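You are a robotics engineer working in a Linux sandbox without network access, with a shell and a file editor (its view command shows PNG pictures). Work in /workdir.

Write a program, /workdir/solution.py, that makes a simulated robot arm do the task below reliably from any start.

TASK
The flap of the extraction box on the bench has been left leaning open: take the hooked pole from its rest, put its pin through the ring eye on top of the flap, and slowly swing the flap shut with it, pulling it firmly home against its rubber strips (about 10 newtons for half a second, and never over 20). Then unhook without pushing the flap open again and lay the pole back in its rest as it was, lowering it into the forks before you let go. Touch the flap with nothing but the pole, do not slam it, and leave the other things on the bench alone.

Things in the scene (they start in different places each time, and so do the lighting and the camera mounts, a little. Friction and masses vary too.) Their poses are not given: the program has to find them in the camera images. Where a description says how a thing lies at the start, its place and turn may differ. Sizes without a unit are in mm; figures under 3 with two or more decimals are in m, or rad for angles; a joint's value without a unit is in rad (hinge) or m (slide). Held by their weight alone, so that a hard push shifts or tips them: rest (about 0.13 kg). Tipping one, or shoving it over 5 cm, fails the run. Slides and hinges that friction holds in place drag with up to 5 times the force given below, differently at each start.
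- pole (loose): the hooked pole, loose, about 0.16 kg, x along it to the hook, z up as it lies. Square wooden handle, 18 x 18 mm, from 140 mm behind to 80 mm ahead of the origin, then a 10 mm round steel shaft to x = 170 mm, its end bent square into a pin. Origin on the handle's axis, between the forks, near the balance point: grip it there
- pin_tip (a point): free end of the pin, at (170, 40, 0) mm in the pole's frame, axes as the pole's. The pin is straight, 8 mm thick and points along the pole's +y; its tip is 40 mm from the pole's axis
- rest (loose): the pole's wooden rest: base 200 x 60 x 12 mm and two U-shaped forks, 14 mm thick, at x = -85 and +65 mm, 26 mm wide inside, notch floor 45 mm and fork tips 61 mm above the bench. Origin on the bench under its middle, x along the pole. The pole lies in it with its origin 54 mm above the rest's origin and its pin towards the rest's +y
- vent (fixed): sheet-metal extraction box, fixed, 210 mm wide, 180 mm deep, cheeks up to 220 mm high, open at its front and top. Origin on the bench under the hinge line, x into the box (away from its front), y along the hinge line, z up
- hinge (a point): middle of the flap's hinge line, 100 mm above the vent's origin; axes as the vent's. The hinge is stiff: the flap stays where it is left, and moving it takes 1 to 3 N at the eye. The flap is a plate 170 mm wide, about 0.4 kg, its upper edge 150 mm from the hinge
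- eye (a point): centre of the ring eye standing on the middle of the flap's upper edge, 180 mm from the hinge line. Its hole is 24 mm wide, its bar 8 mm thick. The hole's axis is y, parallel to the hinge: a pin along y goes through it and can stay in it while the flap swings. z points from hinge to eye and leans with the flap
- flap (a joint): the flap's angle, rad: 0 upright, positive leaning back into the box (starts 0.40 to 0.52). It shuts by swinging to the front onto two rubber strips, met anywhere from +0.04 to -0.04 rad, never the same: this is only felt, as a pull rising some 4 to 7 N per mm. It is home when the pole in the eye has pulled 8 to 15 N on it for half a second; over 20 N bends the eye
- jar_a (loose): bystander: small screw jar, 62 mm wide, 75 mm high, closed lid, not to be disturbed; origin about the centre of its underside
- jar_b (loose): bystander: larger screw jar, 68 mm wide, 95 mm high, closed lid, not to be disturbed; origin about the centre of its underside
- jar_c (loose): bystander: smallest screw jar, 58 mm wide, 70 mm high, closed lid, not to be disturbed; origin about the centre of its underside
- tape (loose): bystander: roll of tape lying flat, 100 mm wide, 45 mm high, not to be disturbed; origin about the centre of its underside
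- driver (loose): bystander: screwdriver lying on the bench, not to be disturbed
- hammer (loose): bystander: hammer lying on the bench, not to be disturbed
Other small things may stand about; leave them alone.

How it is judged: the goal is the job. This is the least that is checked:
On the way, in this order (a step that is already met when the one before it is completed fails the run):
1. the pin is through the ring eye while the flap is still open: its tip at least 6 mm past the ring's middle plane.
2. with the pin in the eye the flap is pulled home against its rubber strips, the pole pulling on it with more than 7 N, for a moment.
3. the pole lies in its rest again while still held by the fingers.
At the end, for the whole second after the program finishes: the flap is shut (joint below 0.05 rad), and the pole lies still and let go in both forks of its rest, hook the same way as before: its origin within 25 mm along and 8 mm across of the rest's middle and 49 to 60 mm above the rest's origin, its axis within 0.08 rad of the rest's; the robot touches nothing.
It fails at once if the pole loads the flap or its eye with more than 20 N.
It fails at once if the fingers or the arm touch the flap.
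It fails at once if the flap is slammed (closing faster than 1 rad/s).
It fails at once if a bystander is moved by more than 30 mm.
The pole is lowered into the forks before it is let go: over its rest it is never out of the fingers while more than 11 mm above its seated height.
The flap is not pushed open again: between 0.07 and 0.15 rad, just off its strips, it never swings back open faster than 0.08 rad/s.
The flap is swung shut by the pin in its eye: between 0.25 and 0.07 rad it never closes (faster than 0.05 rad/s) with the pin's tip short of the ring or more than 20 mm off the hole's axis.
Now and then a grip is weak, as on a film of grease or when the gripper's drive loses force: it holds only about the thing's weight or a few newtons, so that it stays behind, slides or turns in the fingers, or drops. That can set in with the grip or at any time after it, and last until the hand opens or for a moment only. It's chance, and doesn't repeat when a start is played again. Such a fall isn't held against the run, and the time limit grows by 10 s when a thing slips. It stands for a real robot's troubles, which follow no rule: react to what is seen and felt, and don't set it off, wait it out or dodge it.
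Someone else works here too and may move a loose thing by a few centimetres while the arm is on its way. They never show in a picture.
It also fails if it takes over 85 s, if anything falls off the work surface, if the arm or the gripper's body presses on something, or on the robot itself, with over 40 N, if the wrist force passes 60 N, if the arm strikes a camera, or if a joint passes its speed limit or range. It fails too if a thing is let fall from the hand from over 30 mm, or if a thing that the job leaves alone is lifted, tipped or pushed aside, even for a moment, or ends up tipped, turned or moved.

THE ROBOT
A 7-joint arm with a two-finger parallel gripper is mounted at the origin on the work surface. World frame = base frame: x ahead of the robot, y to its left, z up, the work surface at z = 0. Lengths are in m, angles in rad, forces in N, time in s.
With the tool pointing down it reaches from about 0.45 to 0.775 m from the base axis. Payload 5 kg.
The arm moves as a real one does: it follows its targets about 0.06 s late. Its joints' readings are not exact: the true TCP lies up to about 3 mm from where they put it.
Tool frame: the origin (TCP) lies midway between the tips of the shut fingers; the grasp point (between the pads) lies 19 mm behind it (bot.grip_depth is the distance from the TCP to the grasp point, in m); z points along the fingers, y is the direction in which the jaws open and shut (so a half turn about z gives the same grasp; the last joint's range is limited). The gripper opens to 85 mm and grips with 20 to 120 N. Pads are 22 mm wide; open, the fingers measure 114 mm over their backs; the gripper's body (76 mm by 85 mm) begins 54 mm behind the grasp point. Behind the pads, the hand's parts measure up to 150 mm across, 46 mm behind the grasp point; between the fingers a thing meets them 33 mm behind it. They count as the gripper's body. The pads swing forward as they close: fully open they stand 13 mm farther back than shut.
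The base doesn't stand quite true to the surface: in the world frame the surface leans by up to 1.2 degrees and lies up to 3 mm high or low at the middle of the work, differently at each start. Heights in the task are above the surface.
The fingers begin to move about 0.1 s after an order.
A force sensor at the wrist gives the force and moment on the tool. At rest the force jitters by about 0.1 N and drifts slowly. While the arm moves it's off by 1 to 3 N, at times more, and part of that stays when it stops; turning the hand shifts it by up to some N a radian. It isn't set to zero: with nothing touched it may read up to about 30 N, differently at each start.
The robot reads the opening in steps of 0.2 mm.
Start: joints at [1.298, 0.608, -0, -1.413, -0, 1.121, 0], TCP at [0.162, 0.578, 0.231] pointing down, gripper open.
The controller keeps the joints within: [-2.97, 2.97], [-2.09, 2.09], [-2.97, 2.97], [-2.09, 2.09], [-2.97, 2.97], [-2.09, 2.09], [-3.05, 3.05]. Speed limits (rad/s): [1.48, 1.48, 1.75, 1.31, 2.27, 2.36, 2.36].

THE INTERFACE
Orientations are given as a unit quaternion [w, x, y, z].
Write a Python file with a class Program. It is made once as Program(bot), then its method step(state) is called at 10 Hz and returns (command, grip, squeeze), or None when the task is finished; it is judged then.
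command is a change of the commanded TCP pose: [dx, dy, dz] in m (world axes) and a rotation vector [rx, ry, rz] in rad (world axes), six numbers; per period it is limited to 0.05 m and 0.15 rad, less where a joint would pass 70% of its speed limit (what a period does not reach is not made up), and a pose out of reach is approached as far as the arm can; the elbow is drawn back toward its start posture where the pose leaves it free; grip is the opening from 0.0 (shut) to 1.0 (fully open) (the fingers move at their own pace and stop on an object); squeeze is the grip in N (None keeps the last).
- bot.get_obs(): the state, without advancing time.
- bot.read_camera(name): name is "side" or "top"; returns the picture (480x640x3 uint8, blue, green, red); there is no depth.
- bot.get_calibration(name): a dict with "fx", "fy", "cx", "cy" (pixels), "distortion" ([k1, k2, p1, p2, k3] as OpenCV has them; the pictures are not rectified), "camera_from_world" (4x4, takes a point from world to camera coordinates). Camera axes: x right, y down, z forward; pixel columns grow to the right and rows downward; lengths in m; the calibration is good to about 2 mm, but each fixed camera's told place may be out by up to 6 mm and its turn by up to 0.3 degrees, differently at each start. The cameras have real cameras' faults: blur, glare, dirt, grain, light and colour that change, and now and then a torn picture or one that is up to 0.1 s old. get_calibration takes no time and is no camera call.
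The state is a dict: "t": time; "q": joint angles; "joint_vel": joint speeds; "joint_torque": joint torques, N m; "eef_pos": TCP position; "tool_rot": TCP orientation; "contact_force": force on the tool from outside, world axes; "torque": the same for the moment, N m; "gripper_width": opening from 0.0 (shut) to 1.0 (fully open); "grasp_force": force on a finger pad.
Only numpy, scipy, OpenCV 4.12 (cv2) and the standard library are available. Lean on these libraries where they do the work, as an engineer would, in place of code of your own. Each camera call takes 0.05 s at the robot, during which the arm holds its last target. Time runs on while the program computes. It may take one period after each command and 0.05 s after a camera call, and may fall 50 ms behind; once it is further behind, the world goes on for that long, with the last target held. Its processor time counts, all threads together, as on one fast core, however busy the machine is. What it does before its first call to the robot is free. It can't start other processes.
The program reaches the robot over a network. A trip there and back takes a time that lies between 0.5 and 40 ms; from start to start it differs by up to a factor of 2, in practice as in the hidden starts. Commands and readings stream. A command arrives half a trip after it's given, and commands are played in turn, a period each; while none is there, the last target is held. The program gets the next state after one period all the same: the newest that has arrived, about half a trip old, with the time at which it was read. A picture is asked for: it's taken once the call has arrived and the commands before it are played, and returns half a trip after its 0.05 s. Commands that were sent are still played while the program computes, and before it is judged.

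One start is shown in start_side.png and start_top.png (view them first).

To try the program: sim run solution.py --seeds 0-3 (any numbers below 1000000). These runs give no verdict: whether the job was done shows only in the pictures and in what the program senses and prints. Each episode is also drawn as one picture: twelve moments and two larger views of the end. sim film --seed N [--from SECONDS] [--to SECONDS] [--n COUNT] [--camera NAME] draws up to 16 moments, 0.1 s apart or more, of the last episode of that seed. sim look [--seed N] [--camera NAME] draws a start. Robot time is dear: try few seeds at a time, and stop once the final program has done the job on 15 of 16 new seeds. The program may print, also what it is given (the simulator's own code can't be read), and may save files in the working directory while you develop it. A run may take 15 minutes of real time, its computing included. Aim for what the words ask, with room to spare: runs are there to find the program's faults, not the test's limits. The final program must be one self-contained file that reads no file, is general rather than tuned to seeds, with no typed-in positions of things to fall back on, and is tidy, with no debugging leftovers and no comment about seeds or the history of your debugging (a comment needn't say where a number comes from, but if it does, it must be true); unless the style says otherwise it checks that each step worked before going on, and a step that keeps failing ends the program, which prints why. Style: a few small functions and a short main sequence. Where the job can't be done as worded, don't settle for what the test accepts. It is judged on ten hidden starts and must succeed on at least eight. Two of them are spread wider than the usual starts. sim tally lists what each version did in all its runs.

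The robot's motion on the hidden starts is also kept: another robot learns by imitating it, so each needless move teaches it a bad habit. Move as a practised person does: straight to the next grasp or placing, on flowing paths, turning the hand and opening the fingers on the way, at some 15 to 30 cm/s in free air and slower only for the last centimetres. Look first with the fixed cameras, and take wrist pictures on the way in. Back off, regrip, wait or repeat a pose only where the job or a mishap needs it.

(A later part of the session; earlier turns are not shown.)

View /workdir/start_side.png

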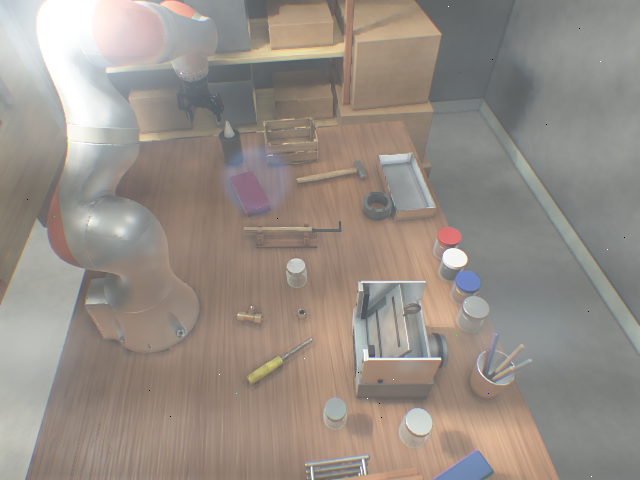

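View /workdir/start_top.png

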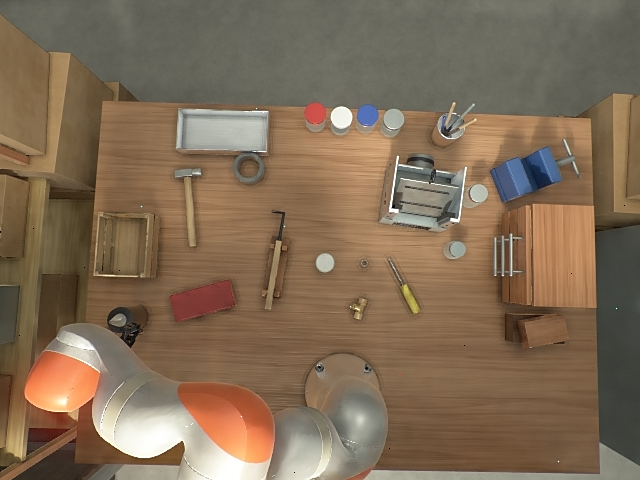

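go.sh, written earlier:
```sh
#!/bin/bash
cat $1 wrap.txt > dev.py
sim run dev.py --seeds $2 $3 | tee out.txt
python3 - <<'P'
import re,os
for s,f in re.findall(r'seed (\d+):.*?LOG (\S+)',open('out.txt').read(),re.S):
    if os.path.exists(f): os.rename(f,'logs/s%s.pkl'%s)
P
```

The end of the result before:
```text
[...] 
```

```bash
cd /workdir && awk 'length>120{print FILENAME":"NR": "$0}' solution.py; cat ed.py; cat go.sh; wc -l solution.py; python3 -m pyflakes solution.py 2>&1 | head
```

```bash
cd /workdir && sed -n 1,540p solution.py
```

```bash
cd /workdir && sed -n 541,1100p solution.py
```

```text
solution.py:286:     """The best value of HELD, and its score, by a wide search: first for the line the pole lies on, then along that line."""
solution.py:372:             contrast.append(sum(view.contrast(line + t * along[:, None], across[:, None], half[seen, None], bars[seen, 7:])
solution.py:984:             way = [(height - 0.004, ahead, 0.15), (touch + 0.015, ahead, 0.1), (touch, ahead, 0.05), (0.025, 0.012, 0.05)]
class Ed:
    def __init__(s,f='solution.py'): s.f=f;s.s=open(f).read()
    def cut(s,a,b,new=''):
        assert s.s.count(a)==1,(s.s.count(a),a);i=s.s.index(a);j=s.s.index(b,i) if b else len(s.s);s.s=s.s[:i]+new+s.s[j:]
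    def rep(s,a,b):
        assert s.s.count(a)==1,(s.s.count(a),a);s.s=s.s.replace(a,b)
    def save(s): open(s.f,'w').write(s.s)
#!/bin/bash
cat $1 wrap.txt > dev.py
sim run dev.py --seeds $2 $3 | tee out.txt
python3 - <<'P'
import re,os
for s,f in re.findall(r'seed (\d+):.*?LOG (\S+)',open('out.txt').read(),re.S):
    if os.path.exists(f): os.rename(f,'logs/s%s.pkl'%s)
P
1058 solution.py
```

```text
"""Shut the extraction box's flap with the hooked pole, then lay the pole back in its rest.

Seeing: each thing is a set of light and dark lines. A coarse search finds it on the bench; a Kalman
filter then fits the lines in both cameras. The filter also holds the cameras' errors and the bench's
lean, so the pin is placed relative to the ring as the cameras see them together.
Moving: every step of the job is a generator that yields one tool pose per control period.
"""
import copy

import cv2
import numpy as np
from scipy.spatial.transform import Rotation

cv2.setNumThreads(1)

PERIOD = 0.1
HINGE_Z, EYE_R, SEAT_Z = 0.100, 0.180, 0.054
PIN_TIP = np.array([0.170, 0.040, 0.0])
PIN_PLAY = 0.008                    # from the middle of the hole until the pin touches the ring
PIN_OUT, PIN_IN = -0.018, 0.018     # the pin's tip relative to the ring's middle plane
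STRIPS = 0.04                       # the strips are met within this angle of upright
SHOULDER, WRIST, MIN_REACH = np.array([0, 0, 0.36]), (0, 0, -0.30), 0.43
OPEN, SQUEEZE = 0.55, 80.0
FAST, ACCELERATION = 0.28, 0.8
WORK_MIDDLE, WORK_REACH = (0.55, 0.05), (0.27, 0.42)    # the part of the bench that is searched


class Failed(Exception):
    """The job cannot go on."""


class Slipped(Exception):
    """The pole has moved so far in the fingers that it must be gripped anew."""


class Dropped(Exception):
    """The pole is no longer in the fingers."""


# ------------------------------------------------------------------------------------ geometry

def pose(pos=(0, 0, 0), turn=(0, 0, 0)):
    """4x4 pose from a position and a rotation vector."""
    T = np.eye(4)
    T[:3, :3] = cv2.Rodrigues(np.array(turn, float))[0]
    T[:3, 3] = pos
    return T


def apply(T, points):
    return np.asarray(points, float) @ T[:3, :3].T + T[:3, 3]


def turn_of(T):
    return Rotation.from_matrix(T[:3, :3]).as_rotvec()


def raised(T, height):
    return pose((0, 0, height)) @ T


def at_height(T, z):
    return raised(T, z - T[2, 3])


def bar(a, b, width, shade, step=0.009):
    """Samples (point, direction, width, shade) along a line.

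    Shade 1 is a light line, -1 a dark one, 0 a square bar of any colour or, with no width, an edge.
    """
    a, b = np.array(a, float), np.array(b, float)
    length = np.linalg.norm(b - a)
    n = max(1, round(length / step))
    return np.array([[*(a + (b - a) * (i + 0.5) / n), *(b - a) / length, width, shade] for i in range(n)])


def placed(T, bars):
    return np.hstack([apply(T, bars[:, :3]), bars[:, 3:6] @ T[:3, :3].T, bars[:, 6:]])


# The box's rims and the flap's slots were measured in camera pictures.
RIM_BARS = np.vstack(
    [bar((-0.014, s * 0.100, 0.22), (0.134, s * 0.100, 0.22), 0.006, 1) for s in (-1, 1)]
    + [bar((-0.020, s * 0.077, 0.22), (-0.020, s * 0.095, 0.22), 0.008, 1, 0.005) for s in (-1, 1)]
    + [bar((0.135, -0.050, 0.147), (0.135, 0.085, 0.147), 0.006, 1, 0.014)])
SLOT_BARS = np.vstack([bar((-0.002, y, z), (-0.002, 0.06, z), 0.005, -1) for y, z in ((-0.03, 0.051), (-0.06, 0.1205))])
RING_BARS = np.array([[0.016 * np.sin(a), 0, EYE_R + 0.016 * np.cos(a), np.cos(a), 0, -np.sin(a), 0.008, -1]
                      for a in np.linspace(0, 2 * np.pi, 20, endpoint=False)])
SHAFT_BARS = bar((0.086, 0, 0), (0.164, 0, 0), 0.010, -1, 0.007)
PIN_BARS = bar((0.170, 0.008, 0), (0.170, 0.038, 0), 0.008, -1, 0.004)
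HANDLE_BARS = np.vstack([bar((-0.137, 0, 0), (0.077, 0, 0), 0.018, 0)]
                        + [bar((x, -0.006, 0.009), (x, 0.006, 0.009), 0, 0, 0.004) for x in (-0.14, 0.08)]
                        + [bar((x, -0.009, -0.006), (x, -0.009, 0.006), 0, 0, 0.006) for x in (-0.14, 0.08)])
HELD_BARS = np.vstack([HANDLE_BARS, SHAFT_BARS])        # without the pin, which is lost against the box
SPARSE_BARS = HELD_BARS[::2]
POLE_BARS = np.vstack([HELD_BARS, PIN_BARS])
POLE_FROM_ABOVE = np.vstack([bar((-0.137, 0, 0.003), (0.077, 0, 0.003), 0.019, 1), SHAFT_BARS, PIN_BARS])
POLE_IN_TOOL = pose((0, 0, -0.019), (np.pi, 0, 0))

# Parts of the filter's state vector.
CAMERA = {"top": slice(0, 6), "side": slice(6, 12)}     # errors of place and turn
BENCH = slice(12, 15)       # height, roll, pitch
VENT = slice(15, 18)        # x, y, yaw
FLAP = slice(18, 19)        # angle
REST = slice(19, 22)        # x, y, yaw of the pole's seat in the rest
LYING = slice(22, 27)       # the loose pole: x, y, yaw, height, pitch
HELD = slice(27, 33)        # the gripped pole: shift and turn from POLE_IN_TOOL


def on_bench(x, place, height=0.0):
    """World pose of a place (x, y, yaw) on the bench, which leans about the middle of the work."""
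    lift, roll, pitch = x[BENCH]
    return pose((0.55, 0, lift), (roll, pitch, 0)) @ pose((place[0] - 0.55, place[1], height), (0, 0, place[2]))


def flap_pose(x, angle):
    return on_bench(x, x[VENT], HINGE_Z) @ pose(turn=(0, angle, 0))


def lying_pose(x):
    height, pitch = x[LYING][3:]
    return on_bench(x, x[LYING][:3], height) @ pose(turn=(0, pitch, 0))


def held_pose(x):
    """The pole's pose in the tool frame."""
    return POLE_IN_TOOL @ pose(x[HELD][:3], x[HELD][3:])


def vent_model(x):
    return np.vstack([placed(on_bench(x, x[VENT]), RIM_BARS),
                      placed(flap_pose(x, x[FLAP][0]), np.vstack([SLOT_BARS, RING_BARS]))])


def lying_model(x):
    return placed(lying_pose(x), POLE_BARS)


# -------------------------------------------------------------------------------------- seeing

def colour_step(difference):
    return np.sqrt(difference ** 2 @ np.float32([0.3, 1, 1]))


class View:
    """One picture with its camera, and the balls (centre, radius) that stand for the arm in it."""

    def __init__(self, name, calibration, picture, balls):
        self.name, self.cal, self.balls = name, calibration, balls
        logs = cv2.log(picture.astype(np.float32) + 25)
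        self.image = cv2.transform(logs, np.array([[0.2, 0.5, 0.3], [0, -2, 2], [-1.2, 1.2, 0]]))   # light, red, yellow
        self.grain = self.roughness()
        if self.grain > 0.08:
            self.image[..., 1:] = cv2.GaussianBlur(self.image[..., 1:], (0, 0), 0.8)
            self.grain = self.roughness()

    def roughness(self):
        """The usual colour step between nearby pixels, which a line must exceed."""
        return max(0.025, np.median(colour_step(self.image[:-4:4, ::4] - self.image[2:-2:4, ::4])))

    def from_world(self, x):
        error = x[CAMERA[self.name]]
        return pose(error[:3], error[3:]) @ np.asarray(self.cal["camera_from_world"])

    def eye(self, x):
        return np.linalg.inv(self.from_world(x))[:3, 3]

    def project(self, x, points):
        p = apply(self.from_world(x), points)
        u, v = p[..., 0] / p[..., 2], p[..., 1] / p[..., 2]
        k1, k2, _, _, k3 = self.cal["distortion"]
        r2 = u * u + v * v
        gain = 1 + r2 * (k1 + r2 * (k2 + r2 * k3))
        return np.stack([self.cal["fx"] * u * gain + self.cal["cx"], self.cal["fy"] * v * gain + self.cal["cy"]], -1)

    def sample(self, pixels):
        return cv2.remap(self.image, pixels.astype(np.float32), None, cv2.INTER_CUBIC, borderMode=cv2.BORDER_REPLICATE)

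    def locate(self, x, bars):
        """Each sample's pixel, the step that 1 mm along its line makes there, and its half width in pixels."""
        points, along, width, shade = bars[..., :3], bars[..., 3:6], bars[..., 6], bars[..., 7]
        uv, rays = self.project(x, points), points - self.eye(x)
        across = np.cross(along, rays)
        upright = np.abs(across[..., 2]) / np.linalg.norm(across, axis=-1)
        outline = np.where(shade == 0, upright + np.sqrt(1 - upright ** 2), 1)
        half = outline * width / 2 * self.cal["fx"] / apply(self.from_world(x), points)[..., 2]
        return uv, self.project(x, points + 0.001 * along) - uv, half

    def contrast(self, uv, across, half, shade):
        """How strongly such a line shows at the pixels `uv` (1 is clear): it needs a step on both of its sides."""
        inner, sides = np.where(half > 0, np.maximum(half - 1.0, 0.2), -1.1), []
        for way in (across, -across):
            step = self.sample(uv + inner[..., None] * way) - self.sample(uv + (half + 1.1)[..., None] * way)
            lighter = shade * step[..., 0] - np.where(shade < 0, 0.4 * step[..., 1], 0)    # dark steel is also less red
            sides.append(np.maximum(np.where(shade == 0, colour_step(step) - self.grain, lighter - self.grain / 3), 0))
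        return np.sqrt(sides[0] * sides[1]) / (0.045 + 0.5 * self.grain)

    def rays(self, x, points):
        rays = self.eye(x) - points
        return rays / np.linalg.norm(rays, axis=1)[:, None]

    def behind_box(self, x, points):
        to_vent = np.linalg.inv(on_bench(x, x[VENT]))
        points, rays = apply(to_vent, points), self.rays(x, points) @ to_vent[:3, :3].T
        hidden = np.zeros(len(points), bool)
        for cheek in (-0.1, 0.1):
            distance = (cheek - points[:, 1]) / (rays[:, 1] + 1e-9)
            hit = points + distance[:, None] * rays
            hidden |= (distance > 0.01) & (np.abs(hit[:, 0] - 0.055) < 0.09) & (hit[:, 2] < 0.226)
        return hidden

    def sees(self, x, points):
        """Which points are hidden neither by the arm nor by the box."""
        rays, to_ball = self.rays(x, points), self.balls[:, :3] - points[:, None]
        along = np.maximum(np.einsum("pbk,pk->pb", to_ball, rays), 0)
        behind_arm = (np.linalg.norm(to_ball - along[..., None] * rays[:, None], axis=2) < self.balls[:, 3]).any(1)
        return ~behind_arm & ~self.behind_box(x, points)


def line_strength(plan, heading, width, shade):
    """0..1 for each cell of a plan view: how much it looks like such a line (width in cells)."""
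    def beside(distance):
        shift = distance * np.array([np.cos(heading), -np.sin(heading)])
        move = np.column_stack([np.eye(2), -shift])
        return cv2.warpAffine(plan, move, plan.shape[::-1], borderMode=cv2.BORDER_REPLICATE)

    left, right = beside(width / 2 + 1.25), beside(-width / 2 - 1.25)
    contrast = np.minimum(shade * (plan - left), shade * (plan - right))
    return np.clip(contrast / 0.12, 0, 1)


def search_bench(views, x, bars, centre, reach, yaws, slack=3, cell=0.004):
    """Best place (x, y, yaw) near `centre` for a model made of level lines.

    `slack` is the number of cells over which the cameras may disagree.
    """
    pad = int(np.hypot(bars[:, 0], bars[:, 1]).max() / cell) + 2
    nx, ny = (int(r / cell) for r in reach)
    grid = (np.moveaxis(np.mgrid[-nx - pad:nx + pad + 1, -ny - pad:ny + pad + 1, 0:1], 0, -1) * cell)[:, :, 0]
    traits = np.column_stack([bars[:, 2], np.arctan2(bars[:, 4], bars[:, 3]), bars[:, 6:]])
    kinds, kind_of = np.unique(traits.round(3), axis=0, return_inverse=True)
    scores = np.zeros((len(yaws), 2 * nx + 1, 2 * ny + 1), np.float32)
    for view in views:
        plans, clear = {}, {}
        for z in set(kinds[:, 0]):
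            points = apply(on_bench(x, (*centre[:2], 0), z), grid)
            plans[z] = cv2.GaussianBlur(view.sample(view.project(x, points))[..., 0], (0, 0), 0.6)
            seen = view.sees(x, points[2::4, 2::4].reshape(-1, 3)).reshape(points[2::4, 2::4].shape[:2])
            clear[z] = cv2.resize(seen.astype(np.float32), plans[z].shape[::-1])
        for score, yaw in zip(scores, yaws):
            cells = np.rint(apply(pose(turn=(0, 0, yaw)), bars[:, :3])[:, :2] / cell).astype(int) + pad
            total = np.zeros_like(score)
            for k, (z, heading, width, shade) in enumerate(kinds):
                strength = clear[z] * line_strength(plans[z], yaw + heading, width / cell, shade)
                for i, j in cells[kind_of == k]:
                    total += strength[i:i + 2 * nx + 1, j:j + 2 * ny + 1]
            score += 0.8 * cv2.dilate(total, np.ones((slack, slack))) + 0.2 * total
    k, i, j = np.unravel_index(scores.argmax(), scores.shape)
    return np.array([centre[0] + (i - nx) * cell, centre[1] + (j - ny) * cell, yaws[k]])


def score_in_hand(view, x, tool, slides, sinks, pitches):
    """Scores for the held pole slid along its axis, shifted across it and pitched, with these as values of HELD."""
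    slide, sink, pitch = (a.ravel() for a in np.meshgrid(slides, sinks, pitches))
    cos, sin, zero = np.cos(pitch), np.sin(pitch), 0 * pitch
    held = np.column_stack([slide * cos + sink * sin, zero + x[HELD][1], sink * cos - slide * sin, zero, pitch, zero])
    frame = tool @ POLE_IN_TOOL
    turns = (frame[:3, :3] @ Rotation.from_rotvec(held[:, 3:]).as_matrix()).transpose(0, 2, 1)
    bars = np.tile(SPARSE_BARS, (len(held), 1, 1))
    bars[..., :3] = bars[..., :3] @ turns + apply(frame, held[:, None, :3])
    bars[..., 3:6] = bars[..., 3:6] @ turns
    uv, along, half = view.locate(x, bars)
    across = along[..., ::-1] * (1, -1) / np.linalg.norm(along, axis=-1, keepdims=True)
    support = np.tanh(view.contrast(uv, across, half, SPARSE_BARS[:, 7]) / 1.5)
    clear = ~view.behind_box(x, bars[..., :3].reshape(-1, 3)).reshape(support.shape)
    return held, (support * clear).sum(1) / (clear.sum(1) + 3)


def slip_of(held):
    """The slide, sink and pitch that a value of HELD stands for."""
    slide, _, sink = apply(pose(turn=(0, -held[4], 0)), held[:3])
    return np.array([slide, sink, held[4]])


def search_hand(view, x, tool):
    """The best value of HELD, and its score, by a wide search: first for the line the pole lies on, then along that line."""
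    held, score = score_in_hand(view, x, tool, [0], np.arange(-0.024, 0.017, 0.004), np.arange(-0.4, 1.35, 0.03))
    _, sink, pitch = slip_of(held[score.argmax()])
    held, score = score_in_hand(view, x, tool, np.arange(-0.06, 0.12, 0.003), sink + np.array([-0.002, 0.002]), [pitch])
    return held[score.argmax()], score.max()


class RestPatch:
    """How the rest looked in one camera at the start, to find it by if it is moved."""

    CELL, SIZE = 0.002, (0.118, 0.040)

    def __init__(self, view, x):
        self.look, points = self.plan(view, x, x[REST], 0)
        pole = on_bench(x, x[REST], SEAT_Z)
        eye, flat = apply(np.linalg.inv(pole), view.eye(x)), apply(np.linalg.inv(pole), points)
        passes = flat[..., 1] + (eye[1] - flat[..., 1]) * flat[..., 2] / (flat[..., 2] - eye[2])
        behind_pole = np.abs(passes) < 0.013 + 0.009 * abs(eye[1] / eye[2])
        self.mask = (view.sees(x, points.reshape(-1, 3)).reshape(passes.shape) & ~behind_pole)[..., None]

    def plan(self, view, x, place, reach):
        """The fine detail of the picture, laid flat at the height of the rest's base."""
        nx, ny = (round((size + reach) / self.CELL) for size in self.SIZE)
        grid = np.moveaxis(np.mgrid[-nx:nx + 1, -ny:ny + 1, 0:1], 0, -1)[:, :, 0] * self.CELL
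        points = apply(on_bench(x, place, 0.012), grid)
        plan = view.sample(view.project(x, points))
        detail = cv2.GaussianBlur(plan, (0, 0), 0.8) - cv2.GaussianBlur(plan, (0, 0), 2.5)
        return np.tanh(detail / 0.06), points

    def find(self, view, x, reach=0.06, turns=np.arange(-0.3, 0.31, 0.03)):
        """Where the rest's seat is now, or None if the picture does not show it clearly."""
        look = (self.look * self.mask).astype(np.float32)
        match = np.array([cv2.matchTemplate(self.plan(view, x, x[REST] + (0, 0, turn), reach)[0], look, cv2.TM_CCORR)
                          for turn in turns]) / (look ** 2).sum()
        best = np.array(np.unravel_index(match.argmax(), match.shape))
        crest = np.argwhere(match > 0.8 * match.max())
        if match.max() < 0.28 or np.abs(crest - best)[:, 2].max() > 4:
            return None
        k, i, j = np.average(crest, 0, match[tuple(crest.T)] - 0.8 * match.max())
        turn = np.interp(k, np.arange(len(turns)), turns)
        shift = apply(pose(turn=(0, 0, x[REST][2] + turn)), (i * self.CELL - reach, j * self.CELL - reach, 0))
        return x[REST] + (shift[0], shift[1], turn)


class Scene:
    """Kalman filter over everything the cameras can tell: mean `x`, covariance `P`."""

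    OFFSETS = np.arange(-10, 10.01, 0.25)       # pixels across a line
    NOISE = 0.8                                 # pixels

    def __init__(self):
        self.x, self.P = np.zeros(HELD.stop), np.eye(HELD.stop) * 1e-8
        self.found = self.share = 0.0       # samples found in the last fit: their number, and share of those in view
        for block in CAMERA.values():
            self.reset(block, 0, [0.003] * 3 + [0.0025] * 3)
        self.reset(BENCH, 0, [0.002, 0.01, 0.01])

    def reset(self, block, value, spread):
        self.x[block] = value
        self.P[block, :] = self.P[:, block] = 0
        self.loosen(block, spread)

    def loosen(self, block, spread):
        self.P[block, block] += np.diag(np.square(spread))

    def derive(self, block, function, spread):
        """Set a part of the state from the others, keeping their errors in common."""
        value, A = function(self.x), np.eye(len(self.x))
        A[block] = np.array([function(self.x + d) - value for d in 1e-5 * A]).T / 1e-5
        self.x[block], self.P = value, A @ self.P @ A.T
        self.loosen(block, spread)

    def probe(self, views, model, x):
        """For each visible sample: the line's contrast at each offset across it, and the offset's Jacobian."""
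        bars, nudged = model(x), x + 1e-5 * np.eye(len(x))
        moved = [model(n)[:, :3] if i >= BENCH.start else bars[:, :3] for i, n in enumerate(nudged)]
        contrast, jacobian = [np.zeros((0, len(self.OFFSETS)))], [np.zeros((0, len(x)))]
        for view in views:
            uv, along, half = view.locate(x, bars)
            length = np.linalg.norm(along, axis=1)
            seen = (length > 0.45 * length.max()) & view.sees(x, bars[:, :3])
            if not seen.any():
                continue
            uv, along = uv[seen], along[seen] / length[seen, None]
            across = along[:, ::-1] * (1, -1)
            line = uv[:, None] + self.OFFSETS[:, None] * across[:, None]
            contrast.append(sum(view.contrast(line + t * along[:, None], across[:, None], half[seen, None], bars[seen, 7:])
                                for t in (-0.6, 0.6)) / 2)
            shifts = np.array([view.project(n, m[seen]) - uv for n, m in zip(nudged, moved)])
            jacobian.append(np.einsum("npk,pk->pn", shifts, across) / 1e-5)
        return np.vstack(contrast), np.vstack(jacobian)

    def guess(self, contrast, J):
        """Cross-entropy search for the likely change of state that lays the most samples on lines."""
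        support = np.tanh(contrast / 1.5)
        root = np.linalg.cholesky(self.P)
        root = root @ np.linalg.svd(J @ root, full_matrices=False)[2][:8].T
        mean, cov, random = np.zeros(root.shape[1]), np.eye(root.shape[1]), np.random.default_rng(0)
        for _ in range(5):
            draws = random.multivariate_normal(mean, cov, 800)
            cells = np.clip(np.rint((draws @ (J @ root).T - self.OFFSETS[0]) / 0.25), 0, len(self.OFFSETS) - 1)
            score = support[np.arange(len(J)), cells.astype(int)].sum(1) - 0.3 * (draws ** 2).sum(1)
            best = draws[np.argsort(score)[-40:]]
            mean, cov = best.mean(0), 0.9 * np.cov(best.T) + 0.1 * cov
        return root @ mean

    def fitted(self, views, model, restart=None):
        """A copy robustly updated from a model's lines, after starting one part (block, value, spread) anew."""
        new = copy.deepcopy(self)
        if restart:
            new.reset(*restart)
        new.update(views, model)
        return new

    def update(self, views, model):
        contrast, J = self.probe(views, model, self.x)
        if len(J) < 6:
            self.found = self.share = 0.0
            return
        change = start = self.guess(contrast, J)
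        contrast, J = self.probe(views, model, self.x + start)
        prior = np.linalg.inv(self.P)
        for gate in (2.0, 1.5, 1.2, 1.0, 1.0):
            expected = J @ (change - start)
            near = np.where(np.abs(self.OFFSETS - expected[:, None]) <= gate + 0.5, contrast, 0)
            peak = near.max(1)
            crest = np.maximum(near - 0.6 * peak[:, None], 0)
            found = crest @ self.OFFSETS / (crest.sum(1) + 1e-9)
            weight = np.clip(peak - 0.15, 0, 1) * np.maximum(1 - ((found - expected) / (gate + 0.3)) ** 2, 0) ** 2
            gain = J.T * weight / self.NOISE ** 2
            P = np.linalg.inv(prior + gain @ J)
            change = P @ gain @ (found + J @ start)
        self.x, self.P = self.x + change, (P + P.T) / 2
        self.found, self.share = weight.sum(), weight.mean()


# -------------------------------------------------------------------------------------- moving

def trajectory(start, legs):
    """Tool poses, one per period, from rest to rest along `legs` (pose, speed) with rounded corners."""
    lever = 0.25    # a turn of 1 rad counts as this much way
    nodes = [np.r_[T[:3, 3], lever * turn_of(T @ np.linalg.inv(start))] for T in [start] + [T for T, _ in legs]]
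    keep = [0] + [i for i in range(1, len(nodes)) if np.linalg.norm(nodes[i] - nodes[i - 1]) > 1e-5]
    nodes, speeds = np.array(nodes)[keep], [legs[i - 1][1] for i in keep[1:]]
    if not speeds:
        return []
    steps = np.diff(nodes, axis=0)
    lengths = np.linalg.norm(steps, axis=1)
    room = lengths * np.r_[0.7, np.full(len(steps), 0.5)][:len(steps)]
    room[-1] = 0.7 * lengths[-1]
    cut = np.r_[0, np.minimum(np.minimum(room[:-1], room[1:]), 0.08), 0]
    points, limits, u = [], [], np.linspace(0, 1, 30, endpoint=False)[:, None]
    for i, way in enumerate(steps / lengths[:, None]):
        a, b = nodes[i] + cut[i] * way, nodes[i + 1] - cut[i + 1] * way
        if np.linalg.norm(b - a) > 1e-6:
            points += list(a + u * (b - a))
            limits += [speeds[i]] * len(u)
        if i + 1 < len(steps):
            onward = steps[i + 1] / lengths[i + 1]
            c = nodes[i + 1] + cut[i + 1] * onward
            points += list((1 - u) ** 2 * b + 2 * u * (1 - u) * nodes[i + 1] + u ** 2 * c)
            cornering = np.sqrt(ACCELERATION * cut[i + 1] / (np.linalg.norm(onward - way) + 1e-6))
            limits += list(np.minimum(np.linspace(speeds[i], speeds[i + 1], len(u)), cornering))
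    points, v = np.array(points + [nodes[-1]]), np.array([0] + limits[1:] + [0])
    gaps = np.linalg.norm(np.diff(points, axis=0), axis=1)
    way = np.r_[0, np.cumsum(gaps)]
    v = np.sqrt((v ** 2 + 2 * ACCELERATION * np.abs(way - way[:, None])).min(1))
    times = np.r_[0, np.cumsum(2 * gaps / (v[:-1] + v[1:]))]
    ticks = np.linspace(0, times[-1], int(np.ceil(times[-1] / PERIOD)) + 1)[1:]
    samples = np.column_stack([np.interp(ticks, times, column) for column in points.T])
    return [pose(s[:3], s[3:] / lever) @ pose(turn=turn_of(start)) for s in samples]


def reachable_lean(tool_at):
    """The smallest lean for which the pose `tool_at(lean)` keeps the wrist far enough from the shoulder."""
    for lean in sorted(np.arange(-0.6, 0.61, 0.02), key=abs):
        if np.linalg.norm(apply(tool_at(lean), WRIST) - SHOULDER) > MIN_REACH:
            return lean
    raise Failed("the pose needed is too close to the robot's base")


class Arm:
    """The robot's latest readings, what it has been told, and its basic moves."""

    def __init__(self, bot):
        self.bot = bot
        self.calibration = {name: bot.get_calibration(name) for name in CAMERA}
        self.sense(bot.get_obs())
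        self.home = self.target = self.tool
        self.zero = self.force          # the reading with nothing touched
        self.opening = 1.0
        self.steady_grip = None         # the pad force while the pole last sat still; None with an empty hand

    def sense(self, state):
        self.joints, self.force = state["q"], np.array(state["contact_force"])
        self.tool = pose(state["eef_pos"], Rotation.from_quat(state["tool_rot"], scalar_first=True).as_rotvec())
        self.width, self.pad_force = 0.085 * state["gripper_width"], state["grasp_force"]

    def order(self, target):
        change = np.r_[target[:3, 3] - self.target[:3, 3], turn_of(target @ np.linalg.inv(self.target))]
        self.target = target
        return change, self.opening, SQUEEZE

    def load(self):
        return np.linalg.norm(self.force - self.zero)

    def grip_changed(self):
        """The pad force shifts when the pole moves between the pads or the drive weakens."""
        return abs(self.pad_force - self.steady_grip) > 2.5

    def look(self, names=CAMERA):
        q1, q2 = self.joints[:2]
        elbow = SHOULDER + 0.42 * np.array([np.sin(q2) * np.cos(q1), np.sin(q2) * np.sin(q1), np.cos(q2)])
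        hand = [[*apply(self.tool, (0, 0, -back)), radius]
                for back, radius in ((0.015, 0.02), (0.05, 0.035), (0.10, 0.05), (0.16, 0.055), (0.23, 0.07))]
        forearm = [[*centre, 0.085] for centre in np.linspace(apply(self.tool, WRIST), elbow, 7)]
        balls = np.array(hand + forearm)
        return [View(name, self.calibration[name], self.bot.read_camera(name), balls) for name in names]

    def step(self, target):
        yield target
        if self.steady_grip is not None and self.width < 0.008:
            raise Dropped

    def follow(self, poses, limit=15.0, interrupt=None):
        """Play the poses. Stops and returns False if the load grows past `limit` or `interrupt()` is true."""
        limit = max(limit, self.load() + 3.0)
        played = [self.target] * 3
        for target, ahead in zip(poses, poses[1:] + poses[-1:]):
            yield from self.step(target)
            played.append(target)
            if self.load() > limit:
                knock = np.linalg.norm((target - played[-2])[:3, 3]) > 0.008
                for back in (played[-3], played[-4]) if knock else (self.tool,):
                    yield from self.step(back)
                return False
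            if interrupt and interrupt():
                yield from self.step(pose((ahead - target)[:3, 3] / 2) @ target)
                return False
        return True

    def move(self, *legs):
        if not (yield from self.follow(trajectory(self.target, legs))):
            raise Failed("the hand or the pole ran into something")
        error = np.abs(self.tool - self.target)
        if error[:3, :3].max() > 0.15 or error[:3, 3].max() > 0.03:
            raise Failed("the arm cannot reach the pose needed")

    def settle(self):
        """Let the arm arrive, and take over where it stands if it falls short of its target."""
        for _ in range(5):
            if np.linalg.norm(self.tool[:3, 3] - self.target[:3, 3]) < 0.001:
                return
            yield from self.step(self.target)
        self.target = self.tool
```

```text

    def fingers(self, opening):
        """Open or close the fingers, and wait until they are nearly open, press firmly or have stopped."""
        self.opening, self.steady_grip = opening, None
        for waited in range(12):
            width = self.width
            yield self.target
            done = self.width > 0.085 * opening - 0.01 if opening else self.pad_force > 0.9 * SQUEEZE
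            if done or (waited > 2 and abs(self.width - width) < 0.0005):
                return


# ------------------------------------------------------------------------------------- the job

class Job:
    """The steps of the task. `run` is the main sequence."""

    def __init__(self, arm):
        self.arm, self.scene = arm, Scene()
        self.shut = self.hooked = False
        self.weak = False                   # the present grip has shown that it cannot be trusted
        self.angle = self.lean = 0.0        # the pin's place on the eye's arc, and the pole's pitch there
        self.patches = self.as_gripped = self.home_pull = None

    def run(self):
        self.survey()
        for _ in range(4):
            try:
                yield from self.pick_up()
                if not self.shut:
                    yield from self.shut_flap()
                yield from self.lay_down()
                if self.shut and (yield from self.leave()):
                    print(f"done: flap pulled home with {self.home_pull:.1f} N, pole back in its rest")
                    return
            except Dropped:
                print("the pole fell out of the fingers")
                yield from self.find_dropped_pole()
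        raise Failed("the pole kept slipping or would not lie in its rest")

    # .................................................................................. looking

    def accept(self, likely, *others, margin=0.25, need=0.4):
        """Take the likely fit, or another that is clearly better, if it found the share `need` of its lines."""
        best = max([likely, *others], key=lambda scene: scene.found * scene.share * (1 + margin * (scene is likely)))
        if best.share >= need:
            self.scene = best
        return best.share >= need

    def survey(self):
        """Find the box and the pole, and note how the rest looks, before the arm gets in the way."""
        bars = np.vstack([RIM_BARS, placed(pose((0, 0, HINGE_Z), (0, 0.46, 0)), SLOT_BARS)])
        self.scene.reset(FLAP, 0.46, [0.04])
        for _ in range(3):
            views = self.arm.look()
            place = search_bench(views, self.scene.x, bars, WORK_MIDDLE, WORK_REACH, np.arange(-0.7, 0.71, 0.05))
            if not self.accept(self.scene.fitted(views, vent_model, (VENT, place, [0.006, 0.006, 0.03])), need=0.55):
                continue
            if self.accept(self.pole_fits(views, (*WORK_MIDDLE, 0, SEAT_Z), WORK_REACH, 0.7)[0], need=0.55):
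                self.scene.derive(REST, lambda x: x[LYING][:3], [0.0002] * 3)
                self.patches = {view.name: RestPatch(view, self.scene.x) for view in views}
                return
        raise Failed("the box or the pole was not found in the pictures")

    def pole_fits(self, views, near, reach, turn):
        """Fits of the loose pole around `near` (x, y, yaw, height): lying true, or propped up at one end."""
        scene, height = self.scene, near[3]
        bars = placed(pose((0, 0, height)), POLE_FROM_ABOVE)
        place = search_bench(views, scene.x, bars, near, reach, near[2] + np.arange(-turn, turn + 0.01, 0.04))

        def fit(rise, pitch, slack):
            start = LYING, [*place, height + rise, pitch], [0.006, 0.006, 0.03, slack, 8 * slack]
            return scene.fitted(views, lying_model, start)

        true = fit(0, 0, 0.0003)
        return [true] + [fit(0.008, pitch, 0.006) for pitch in (-0.1, 0.1) if true.share < 0.75 or height < 0.04]

    def rolled_over(self, views):
        """Does the loose pole's pin show more clearly pointing some other way than to its left?"""
        def pin_found(roll):
            def pin_model(x):
                return placed(lying_pose(x) @ pose(turn=(roll, 0, 0)), PIN_BARS)
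            return self.scene.fitted(views, pin_model).share

        return max(pin_found(roll) for roll in (-np.pi / 2, np.pi / 2, np.pi)) > pin_found(0)

    def refind_pole(self, views, need=0.5):
        """Look whether the loose pole still lies where it is thought to, and find it if not."""
        self.scene.loosen(LYING, [0.001, 0.001, 0.005, 0, 0])
        unmoved = self.scene.fitted(views, lying_model)
        moved = self.pole_fits(views, self.scene.x[LYING], (0.08, 0.08), 0.4)
        return self.accept(unmoved, *(fit for fit in moved if fit.share > 0.6), need=need)

    def find_rest(self, view):
        """Follow the rest if it has been moved. True if the picture shows it clearly."""
        place = self.patches[view.name].find(view, self.scene.x)
        if place is not None:
            self.scene.x[REST] = place
        return place is not None

    def held_model(self, x):
        return placed(self.arm.tool @ held_pose(x), HELD_BARS)

    def track_pole(self, views, suspect):
        """Measure the pole in the fingers, wherever it may have slipped to."""
        arm, scene = self.arm, self.scene
        scene.loosen(HELD, [0.0015, 0.0007, 0.0007, 0.003, 0.008, 0.003])
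        fits, suspect = [scene.fitted(views, self.held_model)], suspect or self.weak or arm.grip_changed()
        if suspect or fits[0].share < 0.7:
            for held, turn in ((scene.x[HELD], 0.06), (search_hand(views[-1], scene.x, arm.tool)[0], 0.03)):
                slipped = scene.fitted(views, self.held_model, (HELD, held, [0.005, 0.001, 0.004, 0.015, turn, 0.005]))
                fits += [slipped] if slipped.share > 0.5 else []
        found = self.accept(*fits, margin=0.1 if suspect else 0.35)
        if found:
            arm.steady_grip = arm.pad_force
        return found

    def measure_pole(self, suspect=False):
        """Stand still and measure the pole in the fingers. Returns the pictures."""
        arm = self.arm
        for _ in range(4):
            yield from arm.settle()
            views = arm.look()
            if self.track_pole(views, suspect):
                self.weak = self.weak or arm.pad_force < SQUEEZE / 2
                return views
            if arm.pad_force < 0.5:
                raise Dropped
            yield from arm.step(arm.target)
        raise Failed("the pole cannot be seen in the fingers")

    def check_grip(self, suspect=True):
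        """Measure the pole, and go on with it only if it has slipped no more than a little."""
        views = yield from self.measure_pole(suspect)
        slide, _, pitch = slip_of(self.scene.x[HELD]) - slip_of(self.as_gripped)
        if self.weak or abs(slide) > 0.025 or abs(pitch) > 0.3:
            raise Slipped
        return views

    def looks_slipped(self):
        """A glance from the side without stopping: has the pole clearly slid or turned in the fingers?"""
        x, tool, view = self.scene.x, self.arm.tool, self.arm.look(["side"])[0]
        slide, sink, pitch = slip_of(x[HELD])
        _, still = score_in_hand(view, x, tool, slide + np.arange(-0.009, 0.01, 0.003),
                                 sink + np.arange(-0.012, 0.013, 0.003), pitch + np.arange(-0.075, 0.08, 0.025))
        return search_hand(view, x, tool)[1] > still.max() + 0.08

    def search_for_pole(self):
        """Clear the cameras' view, then search for the pole in its rest and on the bench."""
        arm = self.arm
        high = max(arm.target[2, 3], 0.33)
        yield from arm.move((at_height(arm.target, high), FAST), (at_height(arm.home, high), FAST))
        views = arm.look()
        self.find_rest(views[0])
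        fits = self.pole_fits(views, (*self.scene.x[REST], SEAT_Z), (0.08, 0.08), 0.4)
        if fits[0].share < 0.8:
            fits = self.pole_fits(views, (*WORK_MIDDLE, 0, 0.009), WORK_REACH, np.pi) + fits
        if not self.accept(*fits, margin=0.1, need=0.55):
            raise Failed("the pole was not found in its rest or on the bench")
        if self.rolled_over(views):
            raise Failed("the fallen pole has rolled over, and the hand cannot turn it back")

    def find_dropped_pole(self):
        """Look for the pole in the forks if the hand is still over them, else everywhere."""
        arm = self.arm
        arm.opening, arm.steady_grip, self.hooked = OPEN, None, False
        yield from arm.settle()
        seat = (*self.scene.x[REST], SEAT_Z)
        at_rest = np.linalg.norm(arm.tool[:3, 3] - (*seat[:2], SEAT_Z)) < 0.12
        if not (at_rest and self.accept(*self.pole_fits(arm.look(), seat, (0.03, 0.02), 0.12), need=0.6)):
            yield from self.search_for_pole()

    # ....................................................................... taking up the pole

    def grasp_pose(self):
        x = self.scene.x
        pole = raised(lying_pose(x), max(0.025 - x[LYING][3], 0))      # the fingertips stay off the bench

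        def tool_at(lean):
            return pole @ pose(turn=(0, lean, 0)) @ np.linalg.inv(POLE_IN_TOOL)

        return tool_at(reachable_lean(tool_at))

    def pick_up(self):
        """Go to the pole, look again from just above it, and grip it at its origin."""
        arm = self.arm
        arm.opening, self.weak = OPEN, False
        for attempt in range(4):
            grasp = self.grasp_pose()
            if np.linalg.norm((grasp - arm.target)[:2, 3]) > 0.06:
                over = raised(grasp, max(0.13, arm.target[2, 3] - 0.12))
                yield from arm.move((over, FAST), (raised(grasp, 0.045), FAST))
            before = self.scene.x[LYING].copy()
            if not (self.refind_pole(arm.look()) or self.refind_pole(arm.look(), need=0.4)) and attempt == 0:
                yield from self.search_for_pole()
                continue
            moved = (self.scene.x[LYING] - before)[:3]
            if np.linalg.norm(moved[:2]) > 0.008 and np.linalg.norm(before[:2] - self.scene.x[REST][:2]) < 0.003:
                self.scene.x[REST] += moved     # someone has moved the rest with the pole in it
            if (yield from self.grip()):
                return
            yield from arm.fingers(OPEN)
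            yield from arm.move((raised(self.grasp_pose(), 0.045), 0.15))
        raise Failed("the pole could not be gripped")

    def grip(self):
        """Lower the open fingers around the handle and close them. True if they hold it."""
        arm, grasp = self.arm, self.grasp_pose()
        on_the_bench = self.scene.x[LYING][3] < 0.02
        legs = [(raised(grasp, 0.003 * on_the_bench), 0.1)]
        if np.linalg.norm((grasp - arm.target)[:2, 3]) > 0.006 and arm.target[2, 3] > grasp[2, 3] + 0.03:
            legs.insert(0, (raised(grasp, 0.045), 0.15))
        arm.zero = arm.force
        yield from arm.follow(trajectory(arm.target, legs), 6.0)
        if arm.target[2, 3] > grasp[2, 3] + 0.008:
            return False
        if on_the_bench:    # feel for it, to grip as low as the fingers can close
            yield from arm.follow(trajectory(arm.target, [(raised(grasp, -0.014), 0.004)]), 3.0)
            yield from arm.move((raised(arm.target, 0.004), 0.03))
        yield from arm.fingers(0.0)
        if not 0.013 < arm.width < 0.021:
            return False
        self.note_grip()
        return True

    def note_grip(self):
        """The fingers centre and square the pole; along it and in height it stays as it lay."""
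        arm = self.arm

        def as_it_lay(x):
            T = np.linalg.inv(arm.tool @ POLE_IN_TOOL) @ lying_pose(x)
            return np.r_[T[:3, 3], turn_of(T)] * (1, 0, 1, 0, 1, 0)

        self.scene.derive(HELD, as_it_lay, [0.001, 0.0015, 0.0003, 0.015, 0.002, 0.005])
        self.accept(self.scene.fitted(arm.look(), self.held_model), need=0.55)
        self.as_gripped, arm.steady_grip = self.scene.x[HELD].copy(), arm.pad_force

    # ........................................................................ shutting the flap

    def pin_at(self, angle, depth, lean):
        """Tool pose with the pin on the eye's arc at `angle`, its tip `depth` past the ring's middle plane."""
        x = self.scene.x
        tip = flap_pose(x, angle) @ pose((0, depth, EYE_R), (0, lean - angle, 0))
        return tip @ pose(-PIN_TIP) @ np.linalg.inv(held_pose(x))

    def lean_for(self, angle):
        return reachable_lean(lambda lean: self.pin_at(angle, 0, lean))

    def shut_flap(self):
        """Hook, swing, pull home and unhook. If the pole slips, back out so that it can be gripped anew."""
        try:
            yield from self.carry_to_eye()
            yield from self.hook()
            yield from self.swing()
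        except Slipped:
            print("the pole slipped in the fingers")
            self.weak = True
        if self.hooked:
            yield from self.unhook()

    def carry_to_eye(self):
        """Lift the pole out, carry it over the ring and lower the pin beside it."""
        arm, clear = self.arm, self.arm.target[2, 3] + 0.02
        glanced = False

        def slipping():
            nonlocal glanced
            if not glanced and arm.tool[2, 3] > clear:
                glanced = True
                return self.looks_slipped()
            return arm.grip_changed()

        if arm.pad_force < SQUEEZE / 2:
            raise Slipped
        for _ in range(4):
            angle = self.scene.x[FLAP][0]
            start, beside = arm.target, self.pin_at(angle, PIN_OUT, self.lean_for(angle))
            over = raised(beside, 0.06)
            legs = [(at_height(start, clear + 0.025), 0.09), (at_height(start, over[2, 3]), FAST),
                    (over, FAST), (beside, 0.12)]
            if np.linalg.norm((beside - start)[:2, 3]) < 0.02:
                legs = legs[-1:]
            elif glanced:
                legs = legs[1:]
            if (yield from arm.follow(trajectory(start, legs), 12.0, slipping)):
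                return
            yield from self.check_grip()
        raise Slipped

    def hook(self):
        """Measure pin and ring together, then slide the pin through."""
        arm = self.arm
        for attempt in range(4):
            views = yield from self.check_grip(suspect=attempt > 0)
            self.accept(self.scene.fitted(views, vent_model), need=0.45)
            self.angle, arm.zero = self.scene.x[FLAP][0], arm.force
            self.lean = self.lean_for(self.angle)
            beside, near, through = (self.pin_at(self.angle, depth, self.lean) for depth in (PIN_OUT, -0.009, PIN_IN))
            if np.abs(beside - arm.target)[:3, 3].max() > 0.008:
                yield from arm.move((beside, 0.08))
            self.hooked = yield from arm.follow(trajectory(arm.target, [(near, 0.05), (through, 0.04)]), 4.5)
            if self.hooked:
                return
            yield from arm.move((beside, 0.05))
            self.scene.loosen(FLAP, [0.02])
            self.scene.loosen(HELD, [0.002, 0.002, 0.002, 0.01, 0.01, 0.005])
        raise Failed("the pin would not go through the eye")

    def pull(self):
        """The pole's pull on the eye (N) in the flap's closing direction."""
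        if self.arm.load() > 17.5:
            raise Failed("the flap will not move without overloading its eye")
        return (self.arm.force - self.arm.zero) @ flap_pose(self.scene.x, self.angle + PIN_PLAY / EYE_R)[:3, 0]

    def measured_angle(self):
        """The pin's place on the eye's arc, from where the pole was last seen in the fingers."""
        x = self.scene.x
        ahead, _, up = apply(np.linalg.inv(flap_pose(x, 0)) @ self.arm.target @ held_pose(x), PIN_TIP)
        return np.arctan2(ahead, up)

    def swing(self):
        """Swing the flap shut and pull it home, taking up a small slip once."""
        pulls = []
        for retry in (True, False):
            if (yield from self.draw(pulls)) and (yield from self.pull_home(np.median(pulls[-10:]) if pulls else 0)):
                self.shut = True
                return
            yield from self.check_grip()
            if retry:
                self.angle = self.measured_angle()
                yield from self.arm.move((self.pin_at(self.angle, PIN_IN, self.lean), 0.02))
        raise Slipped

    def draw(self, pulls):
        """Draw the eye along its arc to just short of the strips, noting the pulls. False if the pole slips."""
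        arm, end = self.arm, STRIPS + (0.005 - PIN_PLAY) / EYE_R
        speed, final_lean = 0.0, self.lean_for(-0.1)
        if self.angle <= end:
            return True
        while self.angle > end:
            speed = min(speed + 0.006, 0.022, 0.003 + 0.3 * (self.angle - end))
            self.lean += (final_lean - self.lean) * speed / max(self.angle - end, 0.1)
            self.angle -= speed
            yield from arm.step(self.pin_at(self.angle, PIN_IN, self.lean))
            pulls.append(self.pull())
            if self.angle < end + 0.06 and pulls[-1] > np.median(pulls[-10:]) + 2.5 and len(pulls) > 10:
                return True     # the strips have come early
            if arm.grip_changed() or (len(pulls) == 10 and self.looks_slipped()):
                return False
        return not self.looks_slipped()

    def pull_home(self, drag):
        """Creep on until the strips push back, and hold the pull there. False if they never do."""
        arm, goal, held = self.arm, max(10.5, drag + 2.5), 0
        while held < 6:
            pull = self.pull()
            on_strips = pull > drag + 1.2
            held = held + 1 if on_strips and abs(pull - goal) < 1.3 else 0
            self.angle -= ((goal - pull) * 0.00005 if on_strips else max((goal - drag) * 0.00009, 0.0003)) / EYE_R
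            if self.angle < -STRIPS - (PIN_PLAY + 0.007) / EYE_R or arm.pad_force < SQUEEZE / 2:
                return False
            if held == 3:
                self.find_rest(arm.look(["top"])[0])
            yield from arm.step(self.pin_at(self.angle, PIN_IN, self.lean))
        self.home_pull = pull
        return True

    def unhook(self):
        """Ease the pin back to the middle of the hole and draw it out sideways."""
        arm, angle = self.arm, self.measured_angle() + PIN_PLAY / EYE_R
        self.scene.reset(FLAP, angle, [0.03])
        axes = flap_pose(self.scene.x, angle)[:3, :3]
        legs = [(pose(axes @ (0.007, 0, 0)) @ arm.target, 0.03)]
        if self.weak:
            yield from arm.move(*legs)
            yield from self.let_hang(axes[:, 1])
            legs = [(arm.target, 0.03)]
        yield from arm.move(*legs, (pose(axes @ (0, PIN_OUT - PIN_IN - 0.004, 0)) @ legs[0][0], 0.08))
        self.hooked = False

    def let_hang(self, axis):
        """Raise the hand around the pin, so that a weakly held pole does not swing down once it is unhooked."""
        arm, x = self.arm, self.scene.x
        start = arm.target
        spoke = apply(start, POLE_IN_TOOL[:3, 3]) - apply(start @ held_pose(x), (PIN_TIP[0], 0, 0))
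        turns = np.linspace(0, min(0.9 - x[HELD][4], 1.15 - self.lean), 8)[1:]
        arc = [(pose(apply(pose(turn=turn * axis), spoke) - spoke) @ start, 0.1) for turn in turns]
        yield from arm.follow(trajectory(start, arc), 3.0)     # stops early if the grip is firm again
        yield from self.measure_pole()

    # ..................................................................... laying the pole back

    def gripped_at(self):
        """Where along the pole the fingers are."""
        return apply(np.linalg.inv(held_pose(self.scene.x)), POLE_IN_TOOL[:3, 3])[0]

    def seat_pose(self):
        """Tool pose that lays the pole in its seat, and the droop that is left for the forks to level out."""
        x = self.scene.x
        held, pitch, gripped_at = held_pose(x), x[HELD][4], self.gripped_at()
        between_forks = np.clip(gripped_at, -0.05, 0.03)
        forced = pitch - np.clip(pitch, -0.3, 0.3) if abs(pitch) < 0.45 else pitch

        def tool_at(droop):
            pivot = on_bench(x, x[REST], SEAT_Z) @ pose((between_forks, 0, 0), (0, forced + droop, 0))
            return pivot @ pose((-gripped_at, 0, 0)) @ np.linalg.inv(held)

        droop = reachable_lean(tool_at)
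        return tool_at(droop), forced + droop

    def hang(self, tool):
        """How far the hook is below the tool."""
        return tool[2, 3] - apply(tool @ held_pose(self.scene.x), PIN_TIP)[2]

    def carry_to_rest(self):
        """Lift the hook clear of the ring, carry the pole back and measure it above the forks.

        True if the rest is seen clearly from there.
        """
        arm = self.arm
        for _ in range(5):
            start, (seat, droop) = arm.target, self.seat_pose()
            hover = raised(seat, max(0.03 + 0.085 * abs(np.tan(min(droop, 0.8))), self.hang(seat) + 0.045))
            if np.linalg.norm((seat - start)[:2, 3]) > 0.08:
                sag = 0.16 if self.weak else -1     # as far as the hook may yet sink
                legs = [(at_height(start, max(start[2, 3], 0.345 + max(self.hang(start), sag))), 0.2),
                        (at_height(seat, 0.33 + max(self.hang(seat), sag)), FAST),
                        (at_height(hover, max(hover[2, 3], 0.08 + sag)), FAST)]
            elif self.weak and start[2, 3] < hover[2, 3] and np.linalg.norm((seat - start)[:2, 3]) < 0.02:
                legs = []       # hardly lifted: it can go straight back
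            else:
                legs = [(at_height(start, max(start[2, 3], seat[2, 3] + 0.03)), 0.1), (hover, 0.15)]
            arrived = yield from arm.follow(trajectory(start, legs), 12.0, None if self.weak else arm.grip_changed)
            views = yield from self.measure_pole()
            if arrived:
                return self.find_rest(views[1])
        raise Failed("the pole could not be carried back to its rest")

    def way_down(self, height, droop, sure):
        """Waypoints (height, shift ahead, speed) from `height` above the seat until just short of it."""
        if droop > 0.45:    # set the hook on the bench and let the pole turn about it
            length = PIN_TIP[0] - self.gripped_at()
            ahead, touch = length * (1 - np.cos(droop)), length * np.sin(droop) - 0.049
            way = [(height - 0.004, ahead, 0.15), (touch + 0.015, ahead, 0.1), (touch, ahead, 0.05), (0.025, 0.012, 0.05)]
        elif sure:
            way = [(0.020, 0, 0.08), (0.010, 0, 0.035)]
        else:               # feel the way past the tips of the forks
            way = [(max(height - 0.004, 0.024), 0, 0.1), (0.021, 0, 0.1), (0.013, 0, 0.008)]
        return [point for point in way if point[0] < height] + [(0.0013 if sure else 0.006, 0, 0.035)]

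    def lower(self, aside, rest_seen):
        """Lower the pole into the forks until they carry it. False if it meets something on the way."""
        arm, x, (seat, droop) = self.arm, self.scene.x, self.seat_pose()
        axes = on_bench(x, x[REST])[:3, :3]

        def above(height, ahead=0.0):
            return pose(axes @ (ahead, aside, height)) @ seat

        _, sink, pitch = slip_of(x[HELD]) - (0, 0, self.as_gripped[4])
        level, offset = abs(droop) < 0.03, np.linalg.norm((above(0) - arm.target)[:2, 3])
        sure = rest_seen and level and abs(sink) < 0.004 and abs(pitch) < 0.03 and offset < 0.005 and not aside
        way = self.way_down(arm.target[2, 3] - seat[2, 3], droop, sure)
        arm.zero = arm.force
        legs = [(above(height, ahead), speed) for height, ahead, speed in way]
        if not (yield from arm.follow(trajectory(arm.target, legs), 4.0 if level else 30.0)):
            return arm.target[2, 3] < seat[2, 3] + 0.008
        deepest = -0.002 if self.weak else -0.007       # a weak grip slides on without a force to feel
        creep = np.arange(way[-1][0], deepest, -0.0002 if sure else -0.0004)[1:]
        unloaded = yield from arm.follow([above(height) for height in creep], 3.0)
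        return self.weak or not unloaded

    def in_forks(self):
        """Is the held pole still, or already, down in its seat?"""
        x = self.scene.x
        pole = np.linalg.inv(on_bench(x, x[REST], SEAT_Z)) @ self.arm.tool @ held_pose(x)
        return np.abs(pole[1:3, 3]).max() < 0.004 and np.linalg.norm(turn_of(pole)) < 0.06

    def lay_down(self):
        """Put the pole into its forks, feeling a little to either side if need be, and let go."""
        for aside in (0, 0.004, -0.004, 0.008, -0.008):
            if self.weak and self.in_forks():
                break
            rest_seen = yield from self.carry_to_rest()
            if (yield from self.lower(aside, rest_seen)):
                break
        else:
            raise Failed("the pole would not go into its forks")
        yield from self.arm.fingers(OPEN)
        self.scene.derive(LYING, lambda x: np.r_[x[REST], SEAT_Z, 0], [0.002, 0.002, 0.015, 0.0003, 0.002])

    def leave(self):
        """Take the hand away. True if the pole is then seen to lie in its seat and the flap to be shut."""
        yield from self.arm.move((raised(self.arm.target, 0.06), 0.2))
        views = self.arm.look()
        if self.accept(self.scene.fitted(views, vent_model), need=0.6):
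            self.shut = self.scene.x[FLAP][0] < 0.1
        if not (self.refind_pole(views) or self.refind_pole(self.arm.look(), need=0.3)):
            raise Failed("the pole cannot be seen in its rest")
        x = self.scene.x
        along, across, up = apply(np.linalg.inv(on_bench(x, x[REST], SEAT_Z)), lying_pose(x)[:3, 3])
        askew = x[LYING][2] - x[REST][2]
        return self.shut and abs(along) < 0.012 and abs(across) < 0.008 and up < 0.005 and abs(askew) < 0.07


class Program:
    def __init__(self, bot):
        self.arm = Arm(bot)
        self.steps = Job(self.arm).run()

    def step(self, state):
        self.arm.sense(state)
        try:
            return self.arm.order(next(self.steps))
        except StopIteration:
            return None
        except Failed as reason:
            print("stopped:", reason)
            return None
```

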